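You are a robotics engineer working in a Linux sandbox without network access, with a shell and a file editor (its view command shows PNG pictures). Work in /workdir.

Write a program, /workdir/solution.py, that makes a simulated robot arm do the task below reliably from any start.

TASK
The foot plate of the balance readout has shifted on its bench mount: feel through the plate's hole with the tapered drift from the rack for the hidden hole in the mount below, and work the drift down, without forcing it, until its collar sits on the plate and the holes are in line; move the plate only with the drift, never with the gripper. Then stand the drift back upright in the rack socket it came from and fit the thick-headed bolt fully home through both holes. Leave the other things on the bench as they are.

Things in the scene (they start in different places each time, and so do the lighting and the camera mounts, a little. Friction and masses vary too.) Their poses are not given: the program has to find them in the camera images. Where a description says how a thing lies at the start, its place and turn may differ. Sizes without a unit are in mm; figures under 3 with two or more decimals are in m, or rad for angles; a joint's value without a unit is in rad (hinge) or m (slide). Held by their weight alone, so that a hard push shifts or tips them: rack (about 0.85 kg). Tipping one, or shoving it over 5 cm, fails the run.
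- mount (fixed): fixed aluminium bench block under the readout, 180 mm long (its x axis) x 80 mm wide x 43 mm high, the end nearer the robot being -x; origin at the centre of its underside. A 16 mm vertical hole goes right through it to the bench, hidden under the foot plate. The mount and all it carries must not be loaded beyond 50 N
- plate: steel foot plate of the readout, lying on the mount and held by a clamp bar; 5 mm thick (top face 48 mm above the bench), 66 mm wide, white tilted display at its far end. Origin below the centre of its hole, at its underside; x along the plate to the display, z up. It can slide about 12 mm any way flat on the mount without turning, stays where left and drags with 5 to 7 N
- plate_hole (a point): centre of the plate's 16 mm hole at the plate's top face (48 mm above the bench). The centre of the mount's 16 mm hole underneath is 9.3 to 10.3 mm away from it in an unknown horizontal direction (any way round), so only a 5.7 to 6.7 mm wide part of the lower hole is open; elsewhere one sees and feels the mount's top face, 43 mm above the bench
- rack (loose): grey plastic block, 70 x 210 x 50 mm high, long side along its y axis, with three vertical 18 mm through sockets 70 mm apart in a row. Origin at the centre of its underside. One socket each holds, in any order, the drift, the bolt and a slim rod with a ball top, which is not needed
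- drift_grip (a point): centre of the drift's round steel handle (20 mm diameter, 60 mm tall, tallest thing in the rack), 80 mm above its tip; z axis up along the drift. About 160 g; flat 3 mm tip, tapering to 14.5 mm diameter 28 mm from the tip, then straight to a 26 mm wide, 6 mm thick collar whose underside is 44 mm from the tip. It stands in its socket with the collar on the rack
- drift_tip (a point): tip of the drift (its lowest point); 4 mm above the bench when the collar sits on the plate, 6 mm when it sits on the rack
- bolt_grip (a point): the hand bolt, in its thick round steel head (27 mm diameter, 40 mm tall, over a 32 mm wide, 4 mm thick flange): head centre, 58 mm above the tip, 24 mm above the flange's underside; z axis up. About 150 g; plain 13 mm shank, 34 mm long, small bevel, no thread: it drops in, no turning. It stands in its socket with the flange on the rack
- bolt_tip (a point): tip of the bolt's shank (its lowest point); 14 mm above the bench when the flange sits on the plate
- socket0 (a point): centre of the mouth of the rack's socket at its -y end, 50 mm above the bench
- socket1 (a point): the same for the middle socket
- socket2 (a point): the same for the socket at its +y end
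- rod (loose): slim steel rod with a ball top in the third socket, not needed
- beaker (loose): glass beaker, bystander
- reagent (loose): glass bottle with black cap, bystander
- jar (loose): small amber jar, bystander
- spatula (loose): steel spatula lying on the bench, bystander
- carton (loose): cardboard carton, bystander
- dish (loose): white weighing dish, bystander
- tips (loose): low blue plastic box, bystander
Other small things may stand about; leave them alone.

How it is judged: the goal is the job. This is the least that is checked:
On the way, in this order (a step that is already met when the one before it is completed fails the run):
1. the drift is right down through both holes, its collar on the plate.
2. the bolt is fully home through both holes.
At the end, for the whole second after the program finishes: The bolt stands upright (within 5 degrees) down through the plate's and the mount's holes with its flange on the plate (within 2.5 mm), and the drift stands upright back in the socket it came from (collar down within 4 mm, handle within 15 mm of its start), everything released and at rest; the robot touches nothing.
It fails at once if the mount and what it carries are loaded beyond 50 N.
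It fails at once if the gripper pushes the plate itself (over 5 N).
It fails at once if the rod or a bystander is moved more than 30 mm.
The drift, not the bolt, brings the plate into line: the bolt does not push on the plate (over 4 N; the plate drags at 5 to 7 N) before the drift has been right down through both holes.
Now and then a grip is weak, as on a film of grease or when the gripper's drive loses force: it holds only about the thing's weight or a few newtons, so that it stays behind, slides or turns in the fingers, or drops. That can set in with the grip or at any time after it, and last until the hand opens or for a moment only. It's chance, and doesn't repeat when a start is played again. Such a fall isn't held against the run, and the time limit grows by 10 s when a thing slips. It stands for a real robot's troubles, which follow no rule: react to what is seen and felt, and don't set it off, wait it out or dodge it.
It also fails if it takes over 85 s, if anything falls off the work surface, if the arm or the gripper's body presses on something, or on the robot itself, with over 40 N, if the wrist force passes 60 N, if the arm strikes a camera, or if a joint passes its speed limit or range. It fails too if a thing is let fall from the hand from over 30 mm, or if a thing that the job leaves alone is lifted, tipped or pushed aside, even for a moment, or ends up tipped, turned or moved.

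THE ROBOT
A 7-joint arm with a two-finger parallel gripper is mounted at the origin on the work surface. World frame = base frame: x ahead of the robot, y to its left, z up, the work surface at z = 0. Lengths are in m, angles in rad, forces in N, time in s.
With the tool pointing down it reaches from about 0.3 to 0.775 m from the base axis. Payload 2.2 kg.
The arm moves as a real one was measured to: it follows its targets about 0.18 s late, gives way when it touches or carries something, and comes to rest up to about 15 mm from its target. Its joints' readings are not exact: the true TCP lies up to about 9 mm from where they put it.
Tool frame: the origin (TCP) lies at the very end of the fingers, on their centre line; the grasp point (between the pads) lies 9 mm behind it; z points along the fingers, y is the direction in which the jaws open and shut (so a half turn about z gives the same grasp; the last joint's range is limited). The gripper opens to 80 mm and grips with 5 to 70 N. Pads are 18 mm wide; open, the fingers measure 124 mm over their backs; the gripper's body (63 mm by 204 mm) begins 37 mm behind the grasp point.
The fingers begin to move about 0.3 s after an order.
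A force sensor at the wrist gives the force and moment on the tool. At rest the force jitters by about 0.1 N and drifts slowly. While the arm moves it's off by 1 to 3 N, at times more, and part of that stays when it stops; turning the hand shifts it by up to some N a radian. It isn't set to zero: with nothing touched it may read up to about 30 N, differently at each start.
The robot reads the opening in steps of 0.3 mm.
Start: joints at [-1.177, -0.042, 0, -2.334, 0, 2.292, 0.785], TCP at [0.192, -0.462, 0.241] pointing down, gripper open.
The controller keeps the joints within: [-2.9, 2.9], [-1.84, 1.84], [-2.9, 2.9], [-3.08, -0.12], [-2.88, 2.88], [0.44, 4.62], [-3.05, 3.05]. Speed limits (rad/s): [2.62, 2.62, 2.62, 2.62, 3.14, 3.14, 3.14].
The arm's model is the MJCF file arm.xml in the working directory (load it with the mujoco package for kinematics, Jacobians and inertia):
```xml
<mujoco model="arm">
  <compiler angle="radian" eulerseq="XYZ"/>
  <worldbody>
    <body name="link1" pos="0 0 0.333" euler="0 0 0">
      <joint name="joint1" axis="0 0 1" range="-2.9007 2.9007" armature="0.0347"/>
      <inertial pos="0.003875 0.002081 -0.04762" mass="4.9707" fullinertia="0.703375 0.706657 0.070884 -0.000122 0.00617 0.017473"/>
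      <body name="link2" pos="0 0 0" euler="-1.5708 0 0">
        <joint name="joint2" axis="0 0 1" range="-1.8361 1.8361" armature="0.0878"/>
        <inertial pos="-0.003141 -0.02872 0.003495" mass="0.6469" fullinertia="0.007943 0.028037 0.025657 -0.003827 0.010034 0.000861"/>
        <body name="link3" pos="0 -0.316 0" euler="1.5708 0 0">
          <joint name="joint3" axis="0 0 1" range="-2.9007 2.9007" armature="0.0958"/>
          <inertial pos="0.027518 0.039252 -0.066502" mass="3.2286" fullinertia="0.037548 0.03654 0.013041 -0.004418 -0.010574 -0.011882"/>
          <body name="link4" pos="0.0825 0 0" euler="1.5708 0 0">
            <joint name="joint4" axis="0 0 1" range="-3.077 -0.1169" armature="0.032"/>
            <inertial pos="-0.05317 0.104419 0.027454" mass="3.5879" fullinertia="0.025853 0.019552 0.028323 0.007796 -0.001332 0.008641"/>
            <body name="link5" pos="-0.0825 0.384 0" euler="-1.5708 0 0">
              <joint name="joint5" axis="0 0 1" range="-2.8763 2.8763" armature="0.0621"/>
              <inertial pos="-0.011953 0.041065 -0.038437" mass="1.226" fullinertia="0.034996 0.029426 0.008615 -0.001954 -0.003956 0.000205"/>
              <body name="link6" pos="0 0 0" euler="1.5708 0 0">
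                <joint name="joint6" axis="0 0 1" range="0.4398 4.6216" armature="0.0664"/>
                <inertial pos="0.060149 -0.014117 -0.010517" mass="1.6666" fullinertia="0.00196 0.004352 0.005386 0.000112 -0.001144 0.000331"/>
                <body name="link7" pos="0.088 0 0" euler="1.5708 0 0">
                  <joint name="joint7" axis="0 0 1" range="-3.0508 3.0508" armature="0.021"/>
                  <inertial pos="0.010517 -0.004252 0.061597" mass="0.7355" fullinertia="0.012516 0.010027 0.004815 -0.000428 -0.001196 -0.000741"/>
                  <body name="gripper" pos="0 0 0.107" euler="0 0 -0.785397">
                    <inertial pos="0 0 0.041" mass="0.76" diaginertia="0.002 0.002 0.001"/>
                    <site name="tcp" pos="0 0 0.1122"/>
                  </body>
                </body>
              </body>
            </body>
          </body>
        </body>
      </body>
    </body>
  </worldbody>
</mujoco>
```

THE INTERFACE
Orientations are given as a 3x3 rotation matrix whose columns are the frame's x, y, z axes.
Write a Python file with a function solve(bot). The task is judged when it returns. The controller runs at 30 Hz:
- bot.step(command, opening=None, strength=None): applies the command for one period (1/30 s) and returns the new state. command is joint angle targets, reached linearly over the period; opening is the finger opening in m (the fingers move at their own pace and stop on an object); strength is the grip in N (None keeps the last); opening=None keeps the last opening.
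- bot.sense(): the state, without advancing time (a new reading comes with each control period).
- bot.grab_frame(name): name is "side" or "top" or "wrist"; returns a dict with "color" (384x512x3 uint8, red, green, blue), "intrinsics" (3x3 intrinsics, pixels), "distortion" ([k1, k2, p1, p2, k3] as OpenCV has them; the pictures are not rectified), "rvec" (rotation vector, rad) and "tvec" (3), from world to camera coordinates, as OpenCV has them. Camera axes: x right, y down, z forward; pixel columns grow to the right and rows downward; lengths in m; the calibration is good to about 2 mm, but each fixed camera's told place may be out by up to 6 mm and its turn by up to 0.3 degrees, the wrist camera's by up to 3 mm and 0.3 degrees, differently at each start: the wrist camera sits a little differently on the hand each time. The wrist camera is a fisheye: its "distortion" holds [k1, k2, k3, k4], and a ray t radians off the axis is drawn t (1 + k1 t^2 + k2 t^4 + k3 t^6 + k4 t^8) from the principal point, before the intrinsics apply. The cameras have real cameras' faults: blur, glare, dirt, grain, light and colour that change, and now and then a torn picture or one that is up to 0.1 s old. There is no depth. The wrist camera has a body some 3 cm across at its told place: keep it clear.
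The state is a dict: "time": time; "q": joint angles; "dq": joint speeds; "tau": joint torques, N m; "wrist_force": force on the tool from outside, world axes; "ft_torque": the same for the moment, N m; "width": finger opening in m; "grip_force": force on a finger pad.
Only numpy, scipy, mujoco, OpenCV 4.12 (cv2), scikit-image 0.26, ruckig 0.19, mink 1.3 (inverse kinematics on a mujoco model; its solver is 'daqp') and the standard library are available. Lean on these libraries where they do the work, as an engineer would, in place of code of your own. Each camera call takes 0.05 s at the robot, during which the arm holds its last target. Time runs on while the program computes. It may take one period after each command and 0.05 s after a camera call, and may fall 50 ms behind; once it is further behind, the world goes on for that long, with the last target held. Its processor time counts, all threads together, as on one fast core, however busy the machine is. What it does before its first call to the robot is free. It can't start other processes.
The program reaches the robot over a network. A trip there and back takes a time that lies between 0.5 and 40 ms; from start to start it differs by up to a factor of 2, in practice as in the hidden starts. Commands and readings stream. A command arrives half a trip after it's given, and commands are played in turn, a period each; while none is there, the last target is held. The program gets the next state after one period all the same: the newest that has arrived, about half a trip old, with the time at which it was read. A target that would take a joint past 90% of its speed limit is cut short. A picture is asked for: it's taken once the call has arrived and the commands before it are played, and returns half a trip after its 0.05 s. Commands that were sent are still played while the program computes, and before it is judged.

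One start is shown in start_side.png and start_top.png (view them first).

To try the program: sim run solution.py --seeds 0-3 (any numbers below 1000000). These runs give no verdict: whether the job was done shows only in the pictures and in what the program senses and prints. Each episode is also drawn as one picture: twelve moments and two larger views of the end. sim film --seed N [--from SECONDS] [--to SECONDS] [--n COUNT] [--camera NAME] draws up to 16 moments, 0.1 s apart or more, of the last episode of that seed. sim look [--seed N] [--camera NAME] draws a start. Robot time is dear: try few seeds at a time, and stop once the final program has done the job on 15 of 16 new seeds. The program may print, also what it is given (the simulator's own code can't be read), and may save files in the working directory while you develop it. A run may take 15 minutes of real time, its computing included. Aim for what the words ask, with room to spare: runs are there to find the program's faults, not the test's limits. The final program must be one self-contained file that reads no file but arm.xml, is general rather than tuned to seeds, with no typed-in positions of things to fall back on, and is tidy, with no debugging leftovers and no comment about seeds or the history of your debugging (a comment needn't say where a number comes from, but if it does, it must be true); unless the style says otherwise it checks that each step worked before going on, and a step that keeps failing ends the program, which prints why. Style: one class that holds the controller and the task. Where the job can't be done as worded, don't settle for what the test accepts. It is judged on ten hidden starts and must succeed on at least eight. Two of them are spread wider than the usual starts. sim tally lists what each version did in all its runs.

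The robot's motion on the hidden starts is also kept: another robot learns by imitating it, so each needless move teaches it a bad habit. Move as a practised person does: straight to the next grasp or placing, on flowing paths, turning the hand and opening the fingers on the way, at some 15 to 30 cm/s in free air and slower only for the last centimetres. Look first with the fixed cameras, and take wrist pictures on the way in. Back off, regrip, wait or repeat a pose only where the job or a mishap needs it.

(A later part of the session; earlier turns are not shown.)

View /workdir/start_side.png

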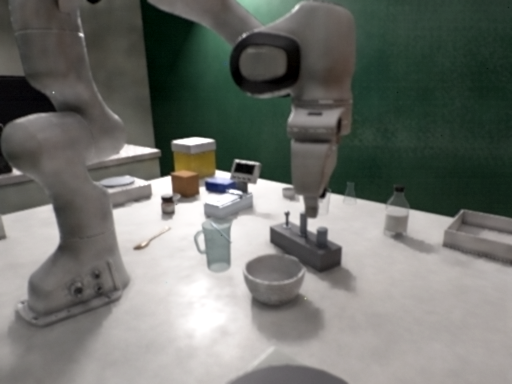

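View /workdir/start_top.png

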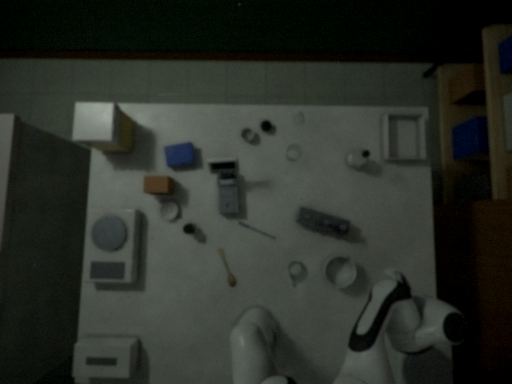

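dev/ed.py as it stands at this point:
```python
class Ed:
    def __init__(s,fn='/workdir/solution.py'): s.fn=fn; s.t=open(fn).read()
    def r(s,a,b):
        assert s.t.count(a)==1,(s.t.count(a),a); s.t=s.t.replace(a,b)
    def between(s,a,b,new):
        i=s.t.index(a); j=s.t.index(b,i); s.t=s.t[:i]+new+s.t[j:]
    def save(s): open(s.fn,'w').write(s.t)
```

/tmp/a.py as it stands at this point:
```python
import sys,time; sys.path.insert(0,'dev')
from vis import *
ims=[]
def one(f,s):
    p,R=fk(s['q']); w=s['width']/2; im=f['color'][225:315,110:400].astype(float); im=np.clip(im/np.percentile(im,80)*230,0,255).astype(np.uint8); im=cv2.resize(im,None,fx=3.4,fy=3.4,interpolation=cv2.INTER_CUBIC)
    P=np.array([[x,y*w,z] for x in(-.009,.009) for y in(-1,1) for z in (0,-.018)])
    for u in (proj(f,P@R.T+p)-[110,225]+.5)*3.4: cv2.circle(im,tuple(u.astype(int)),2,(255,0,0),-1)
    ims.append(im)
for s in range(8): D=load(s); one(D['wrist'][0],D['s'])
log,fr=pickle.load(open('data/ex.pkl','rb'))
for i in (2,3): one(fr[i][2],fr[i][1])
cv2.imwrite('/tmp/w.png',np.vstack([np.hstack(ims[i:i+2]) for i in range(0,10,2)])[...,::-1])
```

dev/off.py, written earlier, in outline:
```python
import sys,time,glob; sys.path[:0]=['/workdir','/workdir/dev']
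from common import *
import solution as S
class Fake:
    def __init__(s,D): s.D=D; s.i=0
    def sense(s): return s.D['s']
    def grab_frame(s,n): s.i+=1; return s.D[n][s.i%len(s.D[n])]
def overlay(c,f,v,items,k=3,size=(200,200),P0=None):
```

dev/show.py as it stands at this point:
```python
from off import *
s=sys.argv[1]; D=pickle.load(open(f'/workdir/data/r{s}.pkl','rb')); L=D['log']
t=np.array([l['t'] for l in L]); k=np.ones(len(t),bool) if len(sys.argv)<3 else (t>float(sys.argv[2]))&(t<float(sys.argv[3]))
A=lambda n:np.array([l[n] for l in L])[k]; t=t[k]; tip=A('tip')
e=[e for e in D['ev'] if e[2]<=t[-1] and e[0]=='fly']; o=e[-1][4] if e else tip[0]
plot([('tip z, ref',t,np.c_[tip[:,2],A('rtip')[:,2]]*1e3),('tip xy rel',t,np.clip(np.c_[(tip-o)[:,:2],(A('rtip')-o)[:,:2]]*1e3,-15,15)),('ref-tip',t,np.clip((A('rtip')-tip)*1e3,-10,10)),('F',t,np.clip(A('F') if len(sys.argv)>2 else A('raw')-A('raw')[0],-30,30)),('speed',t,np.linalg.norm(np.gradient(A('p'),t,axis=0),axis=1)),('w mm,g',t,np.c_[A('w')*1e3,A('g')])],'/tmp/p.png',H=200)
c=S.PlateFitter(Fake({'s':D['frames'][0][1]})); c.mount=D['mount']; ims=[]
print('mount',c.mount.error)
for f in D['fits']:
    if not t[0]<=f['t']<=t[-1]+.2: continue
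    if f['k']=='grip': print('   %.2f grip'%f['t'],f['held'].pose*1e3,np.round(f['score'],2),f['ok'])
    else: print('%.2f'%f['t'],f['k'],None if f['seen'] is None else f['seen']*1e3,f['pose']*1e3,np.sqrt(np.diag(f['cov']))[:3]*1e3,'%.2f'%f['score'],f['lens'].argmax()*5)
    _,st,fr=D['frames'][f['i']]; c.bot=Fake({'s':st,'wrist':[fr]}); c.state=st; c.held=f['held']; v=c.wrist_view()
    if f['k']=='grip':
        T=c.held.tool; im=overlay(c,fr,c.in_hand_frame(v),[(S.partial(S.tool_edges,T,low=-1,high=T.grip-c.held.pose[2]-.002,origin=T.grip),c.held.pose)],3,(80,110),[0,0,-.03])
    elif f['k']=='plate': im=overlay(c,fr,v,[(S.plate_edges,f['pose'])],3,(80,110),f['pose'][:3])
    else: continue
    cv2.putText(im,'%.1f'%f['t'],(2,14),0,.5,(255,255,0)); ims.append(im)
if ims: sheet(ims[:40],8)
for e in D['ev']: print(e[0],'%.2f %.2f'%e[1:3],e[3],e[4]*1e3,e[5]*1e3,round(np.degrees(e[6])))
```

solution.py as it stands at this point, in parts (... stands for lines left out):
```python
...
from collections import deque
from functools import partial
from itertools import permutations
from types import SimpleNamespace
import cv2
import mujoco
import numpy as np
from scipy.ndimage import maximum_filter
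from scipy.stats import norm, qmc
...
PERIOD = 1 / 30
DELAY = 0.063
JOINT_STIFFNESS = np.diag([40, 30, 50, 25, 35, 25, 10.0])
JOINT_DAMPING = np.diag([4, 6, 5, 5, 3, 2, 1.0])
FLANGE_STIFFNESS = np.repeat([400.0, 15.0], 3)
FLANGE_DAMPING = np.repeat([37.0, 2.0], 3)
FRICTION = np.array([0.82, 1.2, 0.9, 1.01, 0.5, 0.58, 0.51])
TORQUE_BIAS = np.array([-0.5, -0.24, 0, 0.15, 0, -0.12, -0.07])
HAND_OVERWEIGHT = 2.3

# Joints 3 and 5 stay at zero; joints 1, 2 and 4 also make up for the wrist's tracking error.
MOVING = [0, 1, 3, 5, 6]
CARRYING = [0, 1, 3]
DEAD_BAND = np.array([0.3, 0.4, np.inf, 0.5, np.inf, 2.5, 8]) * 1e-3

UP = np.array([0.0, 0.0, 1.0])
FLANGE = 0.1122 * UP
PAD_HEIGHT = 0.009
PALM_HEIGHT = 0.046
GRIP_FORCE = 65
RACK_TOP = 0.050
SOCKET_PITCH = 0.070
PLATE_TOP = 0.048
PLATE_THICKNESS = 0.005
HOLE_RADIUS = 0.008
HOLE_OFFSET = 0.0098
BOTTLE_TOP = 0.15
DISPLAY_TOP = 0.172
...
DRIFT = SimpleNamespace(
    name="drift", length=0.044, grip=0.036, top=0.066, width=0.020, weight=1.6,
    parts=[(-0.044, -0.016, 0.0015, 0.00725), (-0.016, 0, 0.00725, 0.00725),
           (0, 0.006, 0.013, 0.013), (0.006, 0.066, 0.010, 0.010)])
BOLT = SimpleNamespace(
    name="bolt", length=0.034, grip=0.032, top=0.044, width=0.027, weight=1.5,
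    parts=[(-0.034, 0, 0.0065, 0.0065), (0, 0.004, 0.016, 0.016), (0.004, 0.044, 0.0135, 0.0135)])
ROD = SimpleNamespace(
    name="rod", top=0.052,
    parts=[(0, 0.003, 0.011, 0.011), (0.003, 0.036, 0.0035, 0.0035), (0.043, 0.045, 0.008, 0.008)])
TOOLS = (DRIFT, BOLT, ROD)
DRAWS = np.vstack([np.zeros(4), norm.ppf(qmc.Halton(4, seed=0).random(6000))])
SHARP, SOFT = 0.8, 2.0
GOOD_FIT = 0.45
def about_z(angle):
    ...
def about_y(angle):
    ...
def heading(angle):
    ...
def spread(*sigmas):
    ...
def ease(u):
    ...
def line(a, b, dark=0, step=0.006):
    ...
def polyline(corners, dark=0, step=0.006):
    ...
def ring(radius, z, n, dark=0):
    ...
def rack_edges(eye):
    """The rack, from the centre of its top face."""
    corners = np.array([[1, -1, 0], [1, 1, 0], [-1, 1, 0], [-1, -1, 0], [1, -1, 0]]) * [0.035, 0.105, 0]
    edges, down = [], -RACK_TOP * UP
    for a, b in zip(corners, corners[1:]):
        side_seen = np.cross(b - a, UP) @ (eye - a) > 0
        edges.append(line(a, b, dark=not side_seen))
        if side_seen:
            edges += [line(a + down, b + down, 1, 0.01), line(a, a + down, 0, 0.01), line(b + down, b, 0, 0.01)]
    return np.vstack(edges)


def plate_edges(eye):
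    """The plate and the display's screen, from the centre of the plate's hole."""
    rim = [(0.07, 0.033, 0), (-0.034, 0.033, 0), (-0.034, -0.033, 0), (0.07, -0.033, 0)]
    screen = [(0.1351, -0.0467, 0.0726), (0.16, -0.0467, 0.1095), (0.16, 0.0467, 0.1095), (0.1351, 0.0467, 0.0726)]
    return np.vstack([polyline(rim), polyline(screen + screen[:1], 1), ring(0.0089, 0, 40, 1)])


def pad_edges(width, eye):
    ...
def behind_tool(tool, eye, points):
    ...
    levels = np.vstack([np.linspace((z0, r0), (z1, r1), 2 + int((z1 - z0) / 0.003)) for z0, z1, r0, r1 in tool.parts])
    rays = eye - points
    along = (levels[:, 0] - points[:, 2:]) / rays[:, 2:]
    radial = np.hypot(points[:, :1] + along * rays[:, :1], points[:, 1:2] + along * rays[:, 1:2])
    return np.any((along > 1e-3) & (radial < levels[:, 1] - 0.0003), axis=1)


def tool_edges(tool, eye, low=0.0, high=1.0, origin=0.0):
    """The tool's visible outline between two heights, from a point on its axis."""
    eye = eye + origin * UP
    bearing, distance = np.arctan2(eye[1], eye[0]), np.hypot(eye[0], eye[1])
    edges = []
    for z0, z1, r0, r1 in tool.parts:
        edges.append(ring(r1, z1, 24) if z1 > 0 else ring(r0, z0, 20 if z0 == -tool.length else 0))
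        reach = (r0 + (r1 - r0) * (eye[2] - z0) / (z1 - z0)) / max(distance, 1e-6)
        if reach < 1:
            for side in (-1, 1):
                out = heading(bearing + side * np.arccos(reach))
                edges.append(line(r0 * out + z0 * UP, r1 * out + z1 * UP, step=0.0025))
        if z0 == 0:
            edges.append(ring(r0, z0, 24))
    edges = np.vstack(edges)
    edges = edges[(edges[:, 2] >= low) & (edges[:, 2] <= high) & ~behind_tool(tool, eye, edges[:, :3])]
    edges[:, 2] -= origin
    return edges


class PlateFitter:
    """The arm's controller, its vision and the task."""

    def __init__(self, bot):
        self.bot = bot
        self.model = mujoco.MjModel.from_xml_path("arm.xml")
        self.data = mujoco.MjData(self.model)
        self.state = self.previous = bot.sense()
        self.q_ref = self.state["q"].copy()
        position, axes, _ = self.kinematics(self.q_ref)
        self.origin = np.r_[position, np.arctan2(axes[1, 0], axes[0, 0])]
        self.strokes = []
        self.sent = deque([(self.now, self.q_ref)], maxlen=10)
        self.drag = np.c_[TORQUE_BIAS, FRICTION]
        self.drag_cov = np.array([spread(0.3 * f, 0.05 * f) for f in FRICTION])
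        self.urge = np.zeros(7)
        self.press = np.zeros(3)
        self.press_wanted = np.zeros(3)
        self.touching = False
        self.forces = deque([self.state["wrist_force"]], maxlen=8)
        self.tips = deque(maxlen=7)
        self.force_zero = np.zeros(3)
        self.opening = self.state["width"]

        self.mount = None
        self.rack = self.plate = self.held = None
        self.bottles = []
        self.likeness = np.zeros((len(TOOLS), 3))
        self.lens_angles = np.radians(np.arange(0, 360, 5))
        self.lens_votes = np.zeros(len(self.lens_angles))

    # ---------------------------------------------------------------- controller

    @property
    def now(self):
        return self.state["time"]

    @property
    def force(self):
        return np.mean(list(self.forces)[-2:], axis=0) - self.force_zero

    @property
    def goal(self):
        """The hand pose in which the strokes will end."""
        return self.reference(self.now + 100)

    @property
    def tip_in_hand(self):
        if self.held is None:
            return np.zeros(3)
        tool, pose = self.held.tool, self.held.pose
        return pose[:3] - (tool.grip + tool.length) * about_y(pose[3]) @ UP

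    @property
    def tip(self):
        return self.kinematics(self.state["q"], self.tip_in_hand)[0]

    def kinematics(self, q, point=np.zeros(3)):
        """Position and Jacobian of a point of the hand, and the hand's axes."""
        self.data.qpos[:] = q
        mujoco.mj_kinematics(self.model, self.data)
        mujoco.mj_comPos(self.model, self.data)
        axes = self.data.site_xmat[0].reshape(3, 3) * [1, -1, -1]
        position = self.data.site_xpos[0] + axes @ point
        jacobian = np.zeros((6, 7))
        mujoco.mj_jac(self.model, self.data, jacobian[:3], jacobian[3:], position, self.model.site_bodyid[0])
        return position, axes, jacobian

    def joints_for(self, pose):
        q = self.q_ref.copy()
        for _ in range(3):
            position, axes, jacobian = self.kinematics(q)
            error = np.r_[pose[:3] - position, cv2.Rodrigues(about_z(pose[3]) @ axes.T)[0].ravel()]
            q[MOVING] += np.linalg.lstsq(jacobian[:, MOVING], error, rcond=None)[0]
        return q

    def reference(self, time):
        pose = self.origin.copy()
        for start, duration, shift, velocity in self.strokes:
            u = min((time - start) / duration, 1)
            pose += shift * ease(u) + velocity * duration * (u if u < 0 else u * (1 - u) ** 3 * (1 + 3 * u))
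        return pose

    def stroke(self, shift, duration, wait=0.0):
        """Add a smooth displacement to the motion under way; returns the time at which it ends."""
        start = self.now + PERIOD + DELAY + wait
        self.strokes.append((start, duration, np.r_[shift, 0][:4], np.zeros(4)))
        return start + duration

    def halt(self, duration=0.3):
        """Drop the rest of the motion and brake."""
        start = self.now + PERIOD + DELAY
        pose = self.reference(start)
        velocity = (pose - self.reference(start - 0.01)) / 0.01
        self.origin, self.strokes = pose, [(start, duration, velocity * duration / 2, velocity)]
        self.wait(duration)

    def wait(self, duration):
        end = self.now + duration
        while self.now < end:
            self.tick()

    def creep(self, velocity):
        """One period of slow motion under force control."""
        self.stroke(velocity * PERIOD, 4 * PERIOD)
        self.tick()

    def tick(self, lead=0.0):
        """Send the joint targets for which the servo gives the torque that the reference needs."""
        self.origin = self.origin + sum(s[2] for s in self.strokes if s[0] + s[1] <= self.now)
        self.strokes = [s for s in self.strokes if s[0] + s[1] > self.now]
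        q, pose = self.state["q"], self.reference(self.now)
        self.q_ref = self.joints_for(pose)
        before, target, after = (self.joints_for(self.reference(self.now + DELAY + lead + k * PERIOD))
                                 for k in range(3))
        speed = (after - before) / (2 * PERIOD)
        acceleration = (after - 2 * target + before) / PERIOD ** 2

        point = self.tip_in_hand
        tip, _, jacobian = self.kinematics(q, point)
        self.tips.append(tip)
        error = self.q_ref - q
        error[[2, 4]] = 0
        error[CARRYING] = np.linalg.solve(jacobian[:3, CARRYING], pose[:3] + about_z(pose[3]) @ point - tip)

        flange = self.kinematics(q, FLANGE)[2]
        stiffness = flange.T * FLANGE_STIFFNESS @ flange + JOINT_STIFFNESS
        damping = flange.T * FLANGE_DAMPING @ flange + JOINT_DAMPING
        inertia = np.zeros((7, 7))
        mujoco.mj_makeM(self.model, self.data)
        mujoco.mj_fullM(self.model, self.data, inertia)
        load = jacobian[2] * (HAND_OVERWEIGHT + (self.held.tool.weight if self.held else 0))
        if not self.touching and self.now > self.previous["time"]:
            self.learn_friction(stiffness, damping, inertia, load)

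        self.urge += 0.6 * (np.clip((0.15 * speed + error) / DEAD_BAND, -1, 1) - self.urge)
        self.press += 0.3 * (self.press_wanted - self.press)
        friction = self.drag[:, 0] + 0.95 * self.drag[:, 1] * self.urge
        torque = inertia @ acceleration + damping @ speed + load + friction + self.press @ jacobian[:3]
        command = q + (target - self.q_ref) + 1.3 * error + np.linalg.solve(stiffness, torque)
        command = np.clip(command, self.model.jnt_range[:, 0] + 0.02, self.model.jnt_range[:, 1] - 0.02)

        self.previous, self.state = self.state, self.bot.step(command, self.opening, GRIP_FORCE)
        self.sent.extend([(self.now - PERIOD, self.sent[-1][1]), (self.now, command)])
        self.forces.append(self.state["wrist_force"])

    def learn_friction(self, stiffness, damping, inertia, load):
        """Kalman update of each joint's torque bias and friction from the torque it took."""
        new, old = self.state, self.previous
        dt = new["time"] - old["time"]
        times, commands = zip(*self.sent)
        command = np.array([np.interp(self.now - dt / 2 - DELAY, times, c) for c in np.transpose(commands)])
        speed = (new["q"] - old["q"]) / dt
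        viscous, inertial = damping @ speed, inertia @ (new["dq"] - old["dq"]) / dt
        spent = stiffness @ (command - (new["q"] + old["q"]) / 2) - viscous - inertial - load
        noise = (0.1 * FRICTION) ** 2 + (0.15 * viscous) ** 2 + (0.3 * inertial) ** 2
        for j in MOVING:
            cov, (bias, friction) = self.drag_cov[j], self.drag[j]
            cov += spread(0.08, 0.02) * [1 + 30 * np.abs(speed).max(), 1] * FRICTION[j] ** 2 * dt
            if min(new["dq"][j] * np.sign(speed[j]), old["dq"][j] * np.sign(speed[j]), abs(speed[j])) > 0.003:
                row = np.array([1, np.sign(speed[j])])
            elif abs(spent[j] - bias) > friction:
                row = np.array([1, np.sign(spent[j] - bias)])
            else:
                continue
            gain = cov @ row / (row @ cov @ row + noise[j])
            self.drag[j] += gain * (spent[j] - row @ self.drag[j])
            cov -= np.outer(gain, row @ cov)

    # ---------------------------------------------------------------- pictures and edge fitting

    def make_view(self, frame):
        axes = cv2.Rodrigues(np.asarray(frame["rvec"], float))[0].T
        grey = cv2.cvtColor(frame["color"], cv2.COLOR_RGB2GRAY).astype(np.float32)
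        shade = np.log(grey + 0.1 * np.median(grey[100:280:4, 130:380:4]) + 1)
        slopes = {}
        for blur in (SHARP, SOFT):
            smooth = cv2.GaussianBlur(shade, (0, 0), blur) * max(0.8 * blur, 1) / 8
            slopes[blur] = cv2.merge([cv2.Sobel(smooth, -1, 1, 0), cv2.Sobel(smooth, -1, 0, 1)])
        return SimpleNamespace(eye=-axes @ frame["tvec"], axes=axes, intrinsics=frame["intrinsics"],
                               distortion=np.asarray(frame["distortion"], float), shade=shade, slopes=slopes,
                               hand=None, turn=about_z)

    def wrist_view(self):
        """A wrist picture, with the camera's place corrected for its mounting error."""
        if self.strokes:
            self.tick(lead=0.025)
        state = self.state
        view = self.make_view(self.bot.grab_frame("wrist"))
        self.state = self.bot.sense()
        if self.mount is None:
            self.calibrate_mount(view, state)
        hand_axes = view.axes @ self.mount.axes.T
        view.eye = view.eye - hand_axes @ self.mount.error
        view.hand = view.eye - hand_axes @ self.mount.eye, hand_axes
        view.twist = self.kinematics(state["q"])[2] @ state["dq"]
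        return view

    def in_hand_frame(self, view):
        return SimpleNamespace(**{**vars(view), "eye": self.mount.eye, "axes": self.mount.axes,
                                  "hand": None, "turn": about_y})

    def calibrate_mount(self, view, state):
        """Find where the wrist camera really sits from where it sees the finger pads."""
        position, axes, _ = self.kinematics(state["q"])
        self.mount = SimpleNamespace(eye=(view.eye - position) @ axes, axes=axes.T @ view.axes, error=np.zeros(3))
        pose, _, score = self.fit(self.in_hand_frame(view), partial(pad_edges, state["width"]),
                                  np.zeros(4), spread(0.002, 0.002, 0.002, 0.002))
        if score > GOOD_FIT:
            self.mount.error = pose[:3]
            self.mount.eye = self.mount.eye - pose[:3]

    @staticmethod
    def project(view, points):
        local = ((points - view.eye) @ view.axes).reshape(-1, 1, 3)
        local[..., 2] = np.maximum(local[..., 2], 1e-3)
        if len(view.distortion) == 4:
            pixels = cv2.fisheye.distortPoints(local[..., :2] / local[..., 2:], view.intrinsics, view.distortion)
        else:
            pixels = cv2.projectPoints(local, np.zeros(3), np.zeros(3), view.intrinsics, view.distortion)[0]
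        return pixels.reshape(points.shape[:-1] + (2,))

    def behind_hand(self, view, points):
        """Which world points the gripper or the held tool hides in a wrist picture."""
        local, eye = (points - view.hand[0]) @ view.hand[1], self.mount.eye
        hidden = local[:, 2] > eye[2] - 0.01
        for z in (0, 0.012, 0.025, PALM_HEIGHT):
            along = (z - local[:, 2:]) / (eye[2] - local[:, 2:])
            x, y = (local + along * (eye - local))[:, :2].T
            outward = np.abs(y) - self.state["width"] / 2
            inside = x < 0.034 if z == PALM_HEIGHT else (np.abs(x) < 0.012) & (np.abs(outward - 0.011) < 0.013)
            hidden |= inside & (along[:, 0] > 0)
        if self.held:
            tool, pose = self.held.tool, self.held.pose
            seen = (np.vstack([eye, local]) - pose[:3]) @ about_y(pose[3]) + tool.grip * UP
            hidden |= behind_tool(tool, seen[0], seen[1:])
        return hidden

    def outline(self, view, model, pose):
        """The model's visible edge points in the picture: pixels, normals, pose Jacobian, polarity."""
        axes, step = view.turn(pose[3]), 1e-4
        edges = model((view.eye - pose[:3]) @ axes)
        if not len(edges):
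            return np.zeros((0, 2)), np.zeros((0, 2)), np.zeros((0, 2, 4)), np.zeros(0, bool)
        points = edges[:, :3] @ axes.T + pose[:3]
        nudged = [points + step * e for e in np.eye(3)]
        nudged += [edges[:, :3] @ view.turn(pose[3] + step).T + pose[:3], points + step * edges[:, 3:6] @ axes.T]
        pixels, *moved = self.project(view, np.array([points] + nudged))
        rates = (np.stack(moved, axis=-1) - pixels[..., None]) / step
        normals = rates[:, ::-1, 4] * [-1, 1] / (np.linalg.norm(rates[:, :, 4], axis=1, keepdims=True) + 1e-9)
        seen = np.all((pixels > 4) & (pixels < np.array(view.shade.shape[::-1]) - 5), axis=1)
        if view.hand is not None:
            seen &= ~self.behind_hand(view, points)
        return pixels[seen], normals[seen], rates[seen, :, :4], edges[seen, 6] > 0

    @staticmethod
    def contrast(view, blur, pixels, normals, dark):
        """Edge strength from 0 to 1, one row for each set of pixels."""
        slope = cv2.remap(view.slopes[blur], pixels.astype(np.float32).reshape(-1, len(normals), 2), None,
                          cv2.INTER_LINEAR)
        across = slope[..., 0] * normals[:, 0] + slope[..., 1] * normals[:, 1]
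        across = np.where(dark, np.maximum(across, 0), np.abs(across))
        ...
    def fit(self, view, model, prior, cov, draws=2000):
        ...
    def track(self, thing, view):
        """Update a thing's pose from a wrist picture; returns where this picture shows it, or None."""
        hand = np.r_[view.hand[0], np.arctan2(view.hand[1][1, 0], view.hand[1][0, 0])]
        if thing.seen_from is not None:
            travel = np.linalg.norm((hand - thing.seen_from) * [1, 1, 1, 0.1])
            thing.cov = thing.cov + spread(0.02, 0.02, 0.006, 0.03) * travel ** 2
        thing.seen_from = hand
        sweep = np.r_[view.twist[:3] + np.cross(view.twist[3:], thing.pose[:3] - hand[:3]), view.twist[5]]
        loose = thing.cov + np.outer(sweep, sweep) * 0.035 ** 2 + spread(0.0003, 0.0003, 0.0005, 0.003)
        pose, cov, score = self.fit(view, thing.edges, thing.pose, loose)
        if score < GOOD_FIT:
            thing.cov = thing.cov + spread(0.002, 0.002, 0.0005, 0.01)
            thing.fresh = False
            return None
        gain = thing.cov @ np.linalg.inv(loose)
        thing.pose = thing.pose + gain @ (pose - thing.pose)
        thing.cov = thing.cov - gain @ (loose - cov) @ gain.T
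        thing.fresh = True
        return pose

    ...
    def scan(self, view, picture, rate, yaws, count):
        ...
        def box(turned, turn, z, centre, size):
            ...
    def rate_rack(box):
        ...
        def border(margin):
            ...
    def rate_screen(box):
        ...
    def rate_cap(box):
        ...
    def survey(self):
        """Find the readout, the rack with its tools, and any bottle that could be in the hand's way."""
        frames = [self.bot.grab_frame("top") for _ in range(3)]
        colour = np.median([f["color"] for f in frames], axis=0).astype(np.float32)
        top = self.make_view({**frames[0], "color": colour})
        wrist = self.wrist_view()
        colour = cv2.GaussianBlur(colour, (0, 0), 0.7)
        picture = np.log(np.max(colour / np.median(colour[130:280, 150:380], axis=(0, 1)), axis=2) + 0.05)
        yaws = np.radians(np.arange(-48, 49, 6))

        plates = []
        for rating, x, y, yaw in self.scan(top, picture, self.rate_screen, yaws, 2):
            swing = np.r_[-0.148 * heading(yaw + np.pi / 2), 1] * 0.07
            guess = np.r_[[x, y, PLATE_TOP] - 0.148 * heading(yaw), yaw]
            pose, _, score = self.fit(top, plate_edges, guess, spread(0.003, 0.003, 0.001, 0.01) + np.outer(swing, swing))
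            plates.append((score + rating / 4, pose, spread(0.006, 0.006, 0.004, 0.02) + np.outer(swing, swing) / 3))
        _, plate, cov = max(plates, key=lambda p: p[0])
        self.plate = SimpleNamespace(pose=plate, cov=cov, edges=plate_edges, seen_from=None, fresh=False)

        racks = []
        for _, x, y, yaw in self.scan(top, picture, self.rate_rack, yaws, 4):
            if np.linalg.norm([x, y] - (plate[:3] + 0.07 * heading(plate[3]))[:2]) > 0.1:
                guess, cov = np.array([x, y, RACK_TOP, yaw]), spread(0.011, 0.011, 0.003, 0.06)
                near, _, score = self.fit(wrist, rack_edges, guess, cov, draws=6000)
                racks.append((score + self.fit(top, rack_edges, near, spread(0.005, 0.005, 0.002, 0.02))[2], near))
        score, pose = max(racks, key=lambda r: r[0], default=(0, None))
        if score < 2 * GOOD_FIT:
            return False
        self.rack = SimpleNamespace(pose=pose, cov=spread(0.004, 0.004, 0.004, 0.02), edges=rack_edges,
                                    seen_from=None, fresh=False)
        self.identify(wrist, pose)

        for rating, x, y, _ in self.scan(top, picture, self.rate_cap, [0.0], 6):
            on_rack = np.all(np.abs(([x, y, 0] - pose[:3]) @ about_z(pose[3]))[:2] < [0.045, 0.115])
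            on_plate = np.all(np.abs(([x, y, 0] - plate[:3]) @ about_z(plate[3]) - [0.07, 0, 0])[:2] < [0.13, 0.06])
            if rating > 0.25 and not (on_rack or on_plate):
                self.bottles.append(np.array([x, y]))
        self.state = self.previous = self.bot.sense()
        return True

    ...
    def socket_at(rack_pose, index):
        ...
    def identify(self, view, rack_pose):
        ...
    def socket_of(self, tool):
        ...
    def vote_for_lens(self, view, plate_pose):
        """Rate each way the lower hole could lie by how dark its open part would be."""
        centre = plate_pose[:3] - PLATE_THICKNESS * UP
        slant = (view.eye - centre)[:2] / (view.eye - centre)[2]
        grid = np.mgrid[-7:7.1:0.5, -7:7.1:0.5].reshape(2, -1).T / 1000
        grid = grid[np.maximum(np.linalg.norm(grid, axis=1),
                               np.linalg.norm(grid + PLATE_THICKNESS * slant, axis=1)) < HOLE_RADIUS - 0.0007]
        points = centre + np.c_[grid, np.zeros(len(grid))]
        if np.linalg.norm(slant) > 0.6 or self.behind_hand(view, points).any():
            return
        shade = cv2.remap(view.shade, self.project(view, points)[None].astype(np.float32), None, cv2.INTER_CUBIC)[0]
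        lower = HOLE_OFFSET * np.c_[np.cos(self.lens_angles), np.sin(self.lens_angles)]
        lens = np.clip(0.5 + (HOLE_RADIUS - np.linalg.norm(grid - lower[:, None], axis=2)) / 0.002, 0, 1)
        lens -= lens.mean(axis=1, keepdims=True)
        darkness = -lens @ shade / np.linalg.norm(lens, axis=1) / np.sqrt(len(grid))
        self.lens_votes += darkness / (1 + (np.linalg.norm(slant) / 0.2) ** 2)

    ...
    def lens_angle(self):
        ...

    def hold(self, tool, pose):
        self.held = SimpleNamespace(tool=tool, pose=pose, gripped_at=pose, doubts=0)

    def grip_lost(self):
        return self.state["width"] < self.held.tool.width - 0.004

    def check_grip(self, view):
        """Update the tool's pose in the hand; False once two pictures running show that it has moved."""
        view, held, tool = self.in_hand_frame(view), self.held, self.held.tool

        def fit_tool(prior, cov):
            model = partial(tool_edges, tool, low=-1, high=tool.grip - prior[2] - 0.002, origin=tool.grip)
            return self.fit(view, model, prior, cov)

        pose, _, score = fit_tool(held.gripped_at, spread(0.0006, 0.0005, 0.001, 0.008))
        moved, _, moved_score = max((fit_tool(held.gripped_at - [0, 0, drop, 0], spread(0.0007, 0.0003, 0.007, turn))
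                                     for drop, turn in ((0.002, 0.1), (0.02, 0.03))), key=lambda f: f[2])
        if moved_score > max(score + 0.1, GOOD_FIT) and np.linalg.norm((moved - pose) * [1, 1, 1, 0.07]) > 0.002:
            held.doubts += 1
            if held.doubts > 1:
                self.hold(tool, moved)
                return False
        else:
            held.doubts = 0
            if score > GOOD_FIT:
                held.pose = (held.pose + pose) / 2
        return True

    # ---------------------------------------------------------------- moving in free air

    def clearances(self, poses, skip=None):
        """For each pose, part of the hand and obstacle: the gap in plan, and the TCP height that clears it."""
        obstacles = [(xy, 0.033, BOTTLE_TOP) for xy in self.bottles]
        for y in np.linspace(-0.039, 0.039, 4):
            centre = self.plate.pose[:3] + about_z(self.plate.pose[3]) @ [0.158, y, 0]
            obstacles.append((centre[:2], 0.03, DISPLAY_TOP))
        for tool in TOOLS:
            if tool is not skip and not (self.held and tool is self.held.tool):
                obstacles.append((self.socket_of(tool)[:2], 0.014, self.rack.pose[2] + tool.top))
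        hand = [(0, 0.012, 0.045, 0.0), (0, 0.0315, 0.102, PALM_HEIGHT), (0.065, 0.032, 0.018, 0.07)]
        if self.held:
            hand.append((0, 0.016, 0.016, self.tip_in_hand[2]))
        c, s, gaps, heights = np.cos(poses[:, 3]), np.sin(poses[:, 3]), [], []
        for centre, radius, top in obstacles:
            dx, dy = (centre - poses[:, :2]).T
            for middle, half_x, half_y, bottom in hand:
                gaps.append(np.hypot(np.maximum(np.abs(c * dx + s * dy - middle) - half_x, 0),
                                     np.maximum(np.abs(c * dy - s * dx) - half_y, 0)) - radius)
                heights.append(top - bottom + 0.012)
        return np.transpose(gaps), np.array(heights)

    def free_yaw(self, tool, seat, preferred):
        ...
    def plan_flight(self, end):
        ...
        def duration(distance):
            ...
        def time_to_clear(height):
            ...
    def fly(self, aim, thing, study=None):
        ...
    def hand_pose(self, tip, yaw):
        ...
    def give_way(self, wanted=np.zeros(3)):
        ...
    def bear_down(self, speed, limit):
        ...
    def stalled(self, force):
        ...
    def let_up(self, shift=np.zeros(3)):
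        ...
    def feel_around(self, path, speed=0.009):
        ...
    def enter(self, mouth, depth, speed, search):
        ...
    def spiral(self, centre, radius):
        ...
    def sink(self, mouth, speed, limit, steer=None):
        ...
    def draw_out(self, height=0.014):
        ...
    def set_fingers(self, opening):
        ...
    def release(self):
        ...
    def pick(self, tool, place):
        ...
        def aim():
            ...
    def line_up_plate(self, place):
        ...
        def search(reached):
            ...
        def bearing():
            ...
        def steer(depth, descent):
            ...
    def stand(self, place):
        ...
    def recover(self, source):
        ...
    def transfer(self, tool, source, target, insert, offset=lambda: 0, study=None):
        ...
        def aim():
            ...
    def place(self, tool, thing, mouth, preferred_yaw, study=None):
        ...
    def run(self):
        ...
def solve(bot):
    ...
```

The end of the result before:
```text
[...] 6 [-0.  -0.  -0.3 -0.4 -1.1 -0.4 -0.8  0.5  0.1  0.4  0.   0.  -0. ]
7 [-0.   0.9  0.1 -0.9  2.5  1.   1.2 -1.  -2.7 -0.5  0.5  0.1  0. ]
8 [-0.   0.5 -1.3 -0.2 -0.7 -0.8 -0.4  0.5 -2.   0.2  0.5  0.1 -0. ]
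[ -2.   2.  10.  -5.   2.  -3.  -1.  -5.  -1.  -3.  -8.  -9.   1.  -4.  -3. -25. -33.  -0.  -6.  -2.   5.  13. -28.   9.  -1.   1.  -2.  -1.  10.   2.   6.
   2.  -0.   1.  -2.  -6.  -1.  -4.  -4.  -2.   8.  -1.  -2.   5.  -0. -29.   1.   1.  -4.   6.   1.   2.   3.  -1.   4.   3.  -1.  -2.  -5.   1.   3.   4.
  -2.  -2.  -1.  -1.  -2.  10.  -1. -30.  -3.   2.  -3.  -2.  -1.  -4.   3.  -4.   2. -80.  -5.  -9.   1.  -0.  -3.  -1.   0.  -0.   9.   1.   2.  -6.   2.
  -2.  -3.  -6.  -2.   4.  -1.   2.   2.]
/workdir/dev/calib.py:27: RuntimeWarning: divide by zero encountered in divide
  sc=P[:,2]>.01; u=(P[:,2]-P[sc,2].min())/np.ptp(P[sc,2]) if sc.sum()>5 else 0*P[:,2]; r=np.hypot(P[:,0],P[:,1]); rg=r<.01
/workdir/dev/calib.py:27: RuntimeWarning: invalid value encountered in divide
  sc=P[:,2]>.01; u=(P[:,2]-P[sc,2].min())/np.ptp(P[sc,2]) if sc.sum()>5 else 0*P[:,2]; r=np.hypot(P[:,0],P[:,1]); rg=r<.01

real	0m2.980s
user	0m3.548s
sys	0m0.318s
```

```bash
cd /workdir; python - <<'E'
import sys; sys.path.insert(0,'dev')
from ed import Ed
e=Ed('dev/calib.py')
e.r(".0005,.0005]",'1e-8,1e-8]')
e.r("u=(P[:,2]-P[sc,2].min())/np.ptp(P[sc,2]) if sc.sum()>5 else 0*P[:,2]; ","")
e.r("    for n,e in enumerate(","""    sk=[e for e in D['ev'] if e[0]=='sink' and e[3]]
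    if len(sk)>1 and s!=3: felt.append((ri,[min(D['log'],key=lambda l:abs(l['t']-e[2]+.1))['q'] for e in sk[:2]]))
    for n,e in enumerate(""")
e.r("runs={}","runs={};felt=[]")
e.r("    x+=np.linalg","""    for ri,(qa,qb) in felt:
        f=lambda x:fk(qa+x[:7]+x[ri[:7]])[0][2]-fk(qb+x[:7]+x[ri[:7]])[0][2]+.002
        J=np.array([(f(x+1e-6*e)-f(x))/1e-6 for e in np.eye(len(x))]); A+=np.outer(J,J)/.0002**2; b-=J*f(x)/.0002**2
        if it==5: print('felt',round(f(x*0)*1e3,2),round(f(np.r_[x[:7],0*x[7:]])*1e3,2))
    x+=np.linalg""")
e.save()
E
python dev/calib.py 0 1 2 3 4 5 6 7 8; python dev/show.py 2 17 30 | grep grip; python - <<'E'
import pickle,numpy as np
for s in range(9):
    L=pickle.load(open(f'data/r{s}.pkl','rb'))['log']; print(s,[(round(l['t'],2),round(l['g'],1),l['w']) for l in L if 0<l['g']<60])
E
```

View /tmp/w.png

```text
felt -0.27 0.0
felt 1.1 0.39
felt 0.78 0.39
felt -0.83 -0.52
felt -0.17 -0.14
felt -0.72 -0.23
{'rack': np.float64(0.21801041475821825), 'plate': np.float64(0.3214389517193291)}
q1 -0.000 +- 1.000
q2 6.066 +- 1.755
q3 3.393 +- 2.502
q4 -1.255 +- 2.777
q5 13.866 +- 1.426
q6 -11.925 +- 1.899
q7 -19.560 +- 1.750
c2 -0.000 +- 0.000
c4 -0.000 +- 0.000
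sx0 1.526 +- 0.321
sz0 -2.480 +- 0.362
sx1 -1.758 +- 0.409
sz1 -2.554 +- 0.369
sh -0.636 +- 0.117
ring -0.441 +- 0.041
ph -0.128 +- 0.077
pf 0.159 +- 0.098
rw -0.028 +- 0.057
rl -0.407 +- 0.161
0 [-0.  -0.4  0.9  0.5  1.9  2.1  4.2 -1.2  0.1 -1.9  0.2  0.1  0. ]
1 [-0.   0.5 -0.   0.6 -0.3 -0.6 -2.3  0.3 -0.7  1.   0.1 -0.1  0. ]
2 [-0.  -0.1  0.7  0.6  0.3 -1.6  2.   1.1  0.3 -0.9  0.2 -0.   0.3]
3 [-0.  -1.1  1.4 -1.  -0.5 -0.5 -1.2 -1.  -0.9  0.5  0.1 -0.  -0.1]
4 [-0.   0.3 -0.6  0.8 -1.2 -0.4 -0.9  0.3 -0.8  0.4  0.3  0.1  0.2]
5 [-0.  -0.3 -0.6  0.  -0.3  1.4 -2.  -1.4 -1.7  0.9  0.5  0.1  0.1]
6 [-0.   0.3 -0.3 -0.3 -1.1 -0.3 -0.8  0.7 -0.   0.3  0.   0.   0.1]
7 [-0.   0.8 -0.  -1.   2.4  0.9  1.1 -0.8 -2.8 -0.5  0.5  0.1  0. ]
8 [-0.   0.2 -1.4 -0.3 -0.8 -1.3 -0.5  0.8 -2.2  0.2  0.5  0.1  0.1]
[ -2.   2.   8.  -3.   1.  -3.  -1.  -4.  -1.  -3.  -8.  -9.   2.  -3.  -3. -25. -33.  -2.  -5.  -3.   0.  14. -28.  10.  -1.  -2.  -0.  -0.  10.  -1.   6.
   2.   1.   2.  -2.  -6.  -5.  -4.  -3.  -0.   7.  -2.  -1.   6.  -1. -29.  -0.  -3.  -8.   6.   1.   1.   3.  -1.   2.   5.  -0.  -2.  -6.   2.   3.   4.
  -2.  -2.  -2.  -0.  -2.  10.  -2. -31.  -3.   2.  -3.  -2.   2.  -3.   3.  -5.   0. -80.  -5. -12.   1.   0.  -3.  -2.  -0.  -2.  10.   1.   1.  -6.   2.
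  -2.  -1.  -5.  -2.   4.  -4.   2.  -1.]
   17.87 grip [-0.0922  0.027   9.1567 -0.0565] [0.49 0.54 0.53] True
   18.38 grip [-0.2198  0.0715  9.3731  0.9016] [0.55 0.55 0.56] True
   18.67 grip [-0.3524 -0.024   9.4959  1.8284] [0.7  0.71 0.68] True
   18.96 grip [-0.3491 -0.0293  9.4646  1.8463] [0.59 0.59 0.59] True
   19.27 grip [-0.3361  0.0303  9.3668  1.7864] [0.66 0.65 0.64] True
   23.79 grip [-0.0234  0.0275  8.9874  0.0505] [0.49 0.56 0.56] True
   28.48 grip [ 0.0752  0.0146  8.8967 -0.4466] [0.52 0.6  0.58] True
0 [(4.47, 7.0, 0.019712)]
1 [(3.88, 6.0, 0.019712), (17.27, 0.2, 0.02002), (19.63, 8.2, 0.026796), (24.12, 0.5, 0.027104), (24.16, 0.1, 0.02926)]
2 [(3.56, 6.5, 0.019712), (15.18, 0.2, 0.02002), (17.25, 8.1, 0.026796), (19.19, 24.3, 0.026488), (19.27, 16.6, 0.026488), (19.31, 16.5, 0.026488)]
3 [(3.52, 0.8, 0.0231), (3.55, 7.5, 0.019712), (17.78, 0.3, 0.02002), (20.14, 10.0, 0.026796), (25.33, 0.1, 0.027104)]
4 [(3.42, 6.3, 0.019712), (15.99, 0.3, 0.02002), (18.06, 6.4, 0.026796), (23.48, 0.3, 0.027104), (23.52, 0.2, 0.02926)]
5 [(3.48, 5.7, 0.019712)]
6 [(3.86, 6.7, 0.019712), (15.17, 0.3, 0.02002), (17.24, 9.4, 0.026796), (21.35, 0.4, 0.027104)]
7 [(3.54, 6.2, 0.019712), (36.2, 0.2, 0.02002), (38.56, 8.9, 0.026796), (44.3, 0.2, 0.027104)]
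8 [(3.56, 6.8, 0.019712), (16.24, 0.3, 0.02002), (18.62, 8.6, 0.026796), (22.85, 0.4, 0.027104)]
```

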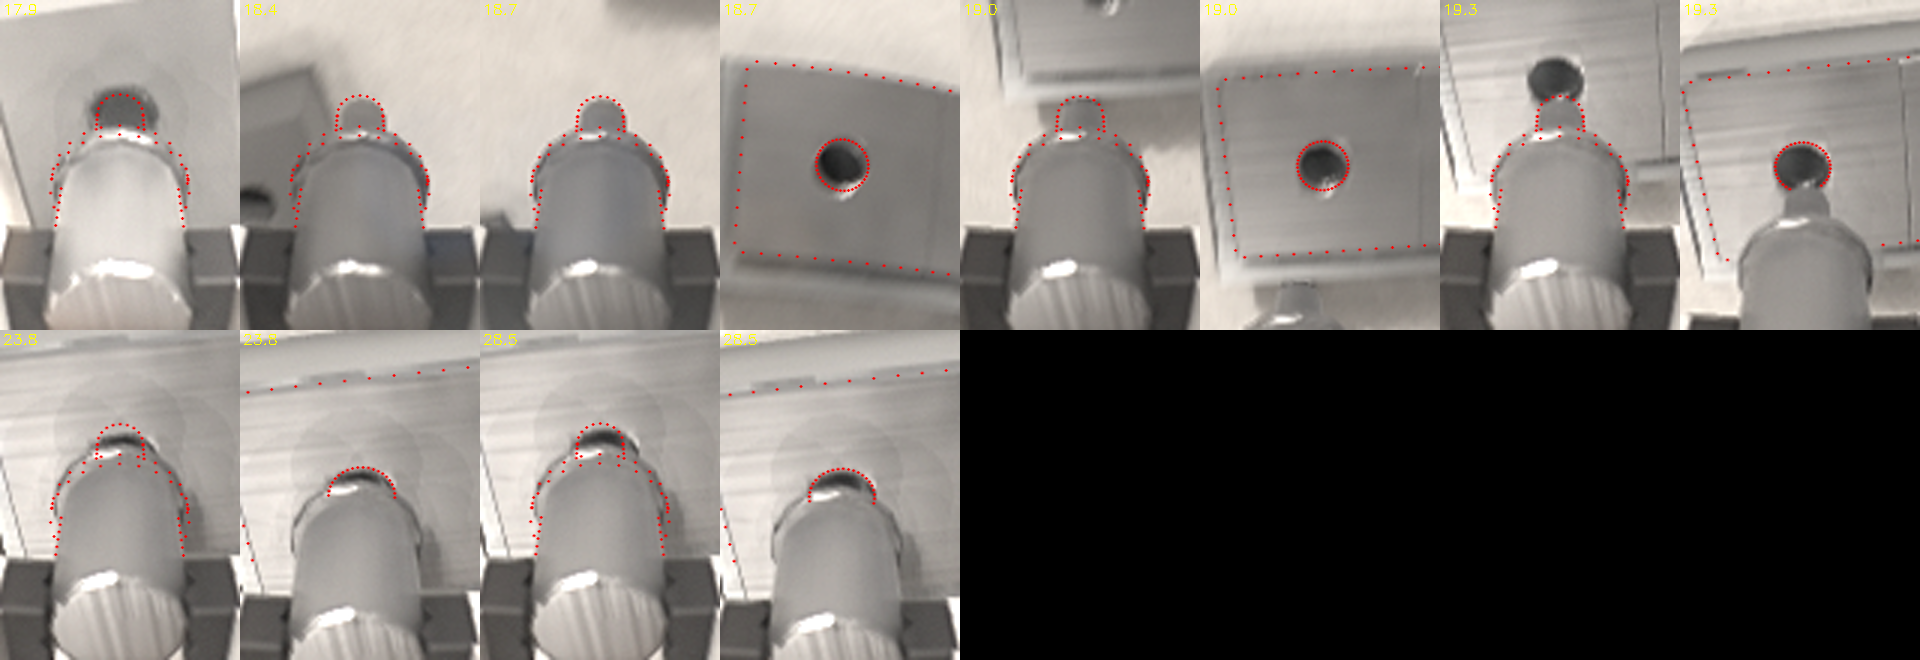

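```bash
cd /workdir; python - <<'E'
import sys; sys.path.insert(0,'dev')
from ed import Ed
e=Ed()
e.between("# Joints 3 and 5 stay","UP = ",'''# What the joint readings lack on average, calibrated with the wrist camera.
READING_ERROR = np.array([0, 6.1, 3.4, -1.3, 13.9, -11.9, -19.6]) * 1e-3

# Joint 3 stays at zero; joints 1, 2 and 4 also make up for the wrist's tracking error.
MOVING = [0, 1, 3, 4, 5, 6]
CARRYING = [0, 1, 3]
DEAD_BAND = np.array([0.3, 0.4, np.inf, 0.5, 4, 2.5, 8]) * 1e-3

''')
e.r("self.data.qpos[:] = q\n","self.data.qpos[:] = q + READING_ERROR\n")
e.r("spread(0.3 * f, 0.05 * f)","spread(0.3 * f, 0.1 * f)")
e.r("[0.035, 0.105, 0]","[0.035, 0.1046, 0]")
e.r("(0.1351, -0.0467, 0.0726), (0.16, -0.0467, 0.1095), (0.16, 0.0467, 0.1095), (0.1351, 0.0467, 0.0726)","(0.1366, -0.046, 0.0701), (0.1582, -0.046, 0.107), (0.1582, 0.046, 0.107), (0.1366, 0.046, 0.0701)")
e.r("ring(0.0089,","ring(0.0085,")
e.between("        q, pose = self.state[","        flange = self",'''        q, point, pose = self.state["q"], self.tip_in_hand, self.reference(self.now)
        tip, _, jacobian = self.kinematics(q, point)
        self.tips.append(tip)
        miss = pose[:3] + about_z(pose[3]) @ point - tip

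        # In contact, height that cannot be reached becomes a vertical spring force, so that
        # it neither pushes sideways nor swamps the friction compensation.
        blocked = min(miss[2] + 0.0006, 0) * self.touching * UP
        self.q_ref = self.joints_for(pose - np.r_[blocked, 0])
        before, target, after = (
            self.joints_for(self.reference(self.now + DELAY + lead + k * PERIOD) - np.r_[blocked, 0])
            for k in range(3))
        speed = (after - before) / (2 * PERIOD)
        acceleration = (after - 2 * target + before) / PERIOD ** 2
        error = self.q_ref - q
        error[2] = 0
        error[CARRYING] = np.linalg.solve(jacobian[:3, CARRYING], miss - blocked)

''')
e.r('''        torque = inertia @ acceleration + damping @ speed + load + friction + self.press @ jacobian[:3]
''','''        contact = (self.press + 600 * blocked) @ jacobian[:3]
        torque = inertia @ acceleration + damping @ speed + load + friction + contact
''')
e.between("    def wrist_view(","    @staticmethod\n    def project",'''    def wrist_view(self):
        """A wrist picture, its pose corrected for the joint readings and the camera's mounting."""
        if self.strokes:
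            self.tick(lead=0.025)
        state = self.state
        view = self.make_view(self.bot.grab_frame("wrist"))
        self.state = self.bot.sense()
        told, told_axes, _ = self.kinematics(state["q"] - READING_ERROR)
        position, axes, jacobian = self.kinematics(state["q"])
        view.eye, view.axes = position + axes @ told_axes.T @ (view.eye - told), axes @ told_axes.T @ view.axes
        if self.mount is None:
            self.calibrate_mount(view, position, axes)
        hand_axes = view.axes @ self.mount.axes.T
        view.eye = view.eye - hand_axes @ self.mount.error
        view.hand = view.eye - hand_axes @ self.mount.eye, hand_axes
        view.twist = jacobian @ state["dq"]
        view.hides = partial(self.behind_hand, view)
        return view

    def in_hand_frame(self, view, hides):
        return SimpleNamespace(**{**vars(view), "eye": self.mount.eye, "axes": self.mount.axes,
                                  "hides": hides, "turn": about_y})

    def calibrate_mount(self, view, position, axes):
        """Find where the wrist camera really sits from where it sees the finger pads."""
        self.mount = SimpleNamespace(eye=(view.eye - position) @ axes, axes=axes.T @ view.axes, error=np.zeros(3))
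        pose, _, score = self.fit(self.in_hand_frame(view, None), partial(pad_edges, self.state["width"]),
                                  np.zeros(4), spread(0.002, 0.002, 0.002, 0.002))
        if score > GOOD_FIT:
            self.mount.error = pose[:3]
            self.mount.eye = self.mount.eye - pose[:3]

''')
e.r("hand=None, turn=about_z","hides=None, turn=about_z")
e.between("    def behind_hand(","        if self.held:\n            tool, pose",'''    def behind_gripper(self, local):
        """Which points of the hand frame the fingers or the palm hide from the wrist camera."""
        eye = self.mount.eye
        hidden = local[:, 2] > eye[2] - 0.01
        for z in (0.002, 0.012, 0.025, PALM_HEIGHT):
            along = (z - local[:, 2:]) / (eye[2] - local[:, 2:])
            x, y = (local + along * (eye - local))[:, :2].T
            outward = np.abs(y) - self.state["width"] / 2
            inside = x < 0.034 if z == PALM_HEIGHT else (np.abs(x) < 0.011) & (np.abs(outward - 0.011) < 0.013)
            hidden |= inside & (along[:, 0] > -0.1)
        return hidden

    def behind_hand(self, view, points):
        """Which world points the gripper or the held tool hides in a wrist picture."""
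        local = (points - view.hand[0]) @ view.hand[1]
        hidden = self.behind_gripper(local)
''')
e.r("np.vstack([eye, local])","np.vstack([self.mount.eye, local])")
e.r('''        if view.hand is not None:
            seen &= ~self.behind_hand(view, points)''','''        if view.hides:
            seen &= ~view.hides(points)''')
e.r("self.behind_hand(view, points).any()","view.hides(points).any()")
e.r("low=0.0, high=1.0, origin=0.0):\n    \"\"\"The tool's visible outline between two heights, from a point on its axis.","low=0.0, origin=0.0):\n    \"\"\"The tool's visible outline above a height, from a point on its axis.")
e.r("(edges[:, 2] >= low) & (edges[:, 2] <= high) &","(edges[:, 2] >= low) &")
e.r("0.035 ** 2 + spread(0.0003, 0.0003, 0.0005, 0.003)","0.025 ** 2 + spread(0.0003, 0.0003, 0.0015, 0.003)")
e.r("spread(0.02, 0.02, 0.006, 0.03)","spread(0.012, 0.012, 0.003, 0.02)")
e.r("spread(0.006, 0.006, 0.004, 0.02)","spread(0.006, 0.006, 0.0005, 0.02)")
e.r("spread(0.004, 0.004, 0.004, 0.02)","spread(0.004, 0.004, 0.001, 0.02)")
e.r("spread(0.011, 0.011, 0.003, 0.06)","spread(0.011, 0.011, 0.001, 0.06)")
e.between("    def check_grip(","    # ------",'''    def check_grip(self, view):
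        """Update the tool's pose in the hand; False once two pictures running show that it has moved."""
        held, tool, height = self.held, self.held.tool, view.hand[0][2]
        view = self.in_hand_frame(view, lambda local: self.behind_gripper(local) | (local[:, 2] + height < RACK_TOP))
        model = partial(tool_edges, tool, low=-tool.length, origin=tool.grip)
        pose, _, score = self.fit(view, model, held.gripped_at, spread(0.0005, 0.0005, 0.0005, 0.008))
        turn = 0.1 if height + self.tip_in_hand[2] > RACK_TOP else 0.02
        moved, _, moved_score = max(
            (self.fit(view, model, held.gripped_at - [0, 0, drop, 0], spread(0.0005, 0.0003, 0.006, angle), 800)
             for drop, angle in ((0, turn), (0, 0.01), (0.018, 0.01))), key=lambda f: f[2])
        if moved_score > max(score + 0.07, GOOD_FIT) and np.linalg.norm((moved - pose) * [1, 1, 1, 0.07]) > 0.0025:
            held.doubts += 1
            if held.doubts > 1:
                self.hold(tool, moved)
                return False
        else:
            held.doubts = 0
            if score > GOOD_FIT:
                held.pose = (held.pose + pose) / 2
        return True

''')
e.save()
e=Ed('dev/show.py'); e.r("c.in_hand_frame(v),[(S.partial(S.tool_edges,T,low=-1,high=T.grip-c.held.pose[2]-.002,origin=T.grip)","c.in_hand_frame(v,c.behind_gripper),[(S.partial(S.tool_edges,T,low=-1,origin=T.grip)"); e.save()
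e=Ed('dev/off.py'); e.r("c.in_hand_frame(v)","c.in_hand_frame(v,None)"); e.save()
E
cat > dev/sliptest.py <<'E'
from off import *
import copy
res={}; T=[]
for s in map(int,sys.argv[1:]):
    D=pickle.load(open(f'/workdir/data/r{s}.pkl','rb')); c=S.PlateFitter(Fake({'s':D['frames'][0][1]})); c.mount=D['mount']
    for f in [f for f in D['fits'] if f['k']=='grip'][:26]:
        _,st,fr=D['frames'][f['i']]; c.bot=Fake({'s':st,'wrist':[fr]}); c.state=st; v=c.wrist_view(); tool=S.DRIFT if f['held'].tool.name=='drift' else S.BOLT
        for dz,dp in [(0,0),(3,0),(5,0),(10,0),(20,0),(-5,0),(0,.06),(0,-.15)]:
            c.hold(tool,f['held'].pose+[0,0,dz/1e3,dp]); c.held.doubts=1; t=time.process_time(); ok=c.check_grip(v); T.append(time.process_time()-t); e=(c.held.pose-f['held'].pose)*1e3
            res.setdefault((tool.name,dz,dp),[]).append((not ok,not ok and abs(e[2])<1.5 and abs(e[3])<25))
            if (dz,dp)==(0,0) and not ok: print('alarm',s,f['t'],e)
for k,v in res.items(): print(k,len(v),np.mean(v,0))
print(np.mean(T))
E
OMP_NUM_THREADS=1 OPENBLAS_NUM_THREADS=1 python dev/sliptest.py 0 1 2 4 5 6 7 8
```

```text
alarm 0 5.4417 [  0.033    0.1762  -2.0164 213.8031]
alarm 0 5.725 [  0.056    0.1158  -1.0248 205.1969]
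alarm 2 4.6583 [ -0.04     0.0516   4.5576 183.8626]
alarm 2 23.7917 [ 0.1186  0.0168 -6.8399 -5.6532]
alarm 2 28.475 [ 0.0784  0.0137 -5.7695  0.8408]
alarm 2 33.1583 [ 0.0871  0.0234 -6.5714 -6.4151]
alarm 2 37.9167 [ 0.0792 -0.0026 -6.4465 -2.8634]
alarm 2 38.0333 [ 0.0321  0.043  -5.9672  1.2018]
alarm 2 42.65 [ 0.0787  0.0025 -5.986   0.3998]
alarm 4 4.525 [ -0.0667   0.0045   2.7624 193.3751]
alarm 4 6.0083 [  0.0952   0.0207  -5.6523 248.3814]
alarm 4 12.75 [  0.0652  -0.0339  -2.8436 226.5405]
alarm 4 13.0667 [  0.1635  -0.0309  -9.6653 252.5428]
alarm 8 6.4167 [  -0.0742    0.018     2.5877 -118.9615]
('drift', 0, 0) 112 [0.0714 0.    ]
('drift', 3, 0) 112 [0.2411 0.0893]
('drift', 5, 0) 112 [0.7411 0.4643]
('drift', 10, 0) 112 [1.     0.6607]
('drift', 20, 0) 112 [0.9732 0.6607]
('drift', -5, 0) 112 [0.6786 0.5089]
('drift', 0, 0.06) 112 [0.8125 0.5179]
('drift', 0, -0.15) 112 [0.8304 0.4196]
('bolt', 0, 0) 36 [0.1667 0.    ]
('bolt', 3, 0) 36 [0.75   0.4167]
('bolt', 5, 0) 36 [0.8611 0.5   ]
('bolt', 10, 0) 36 [1.     0.6389]
('bolt', 20, 0) 36 [1.     0.7778]
('bolt', -5, 0) 36 [0.75   0.6111]
('bolt', 0, 0.06) 36 [0.7222 0.4444]
('bolt', 0, -0.15) 36 [0.6389 0.4444]
0.020513011956081052
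```

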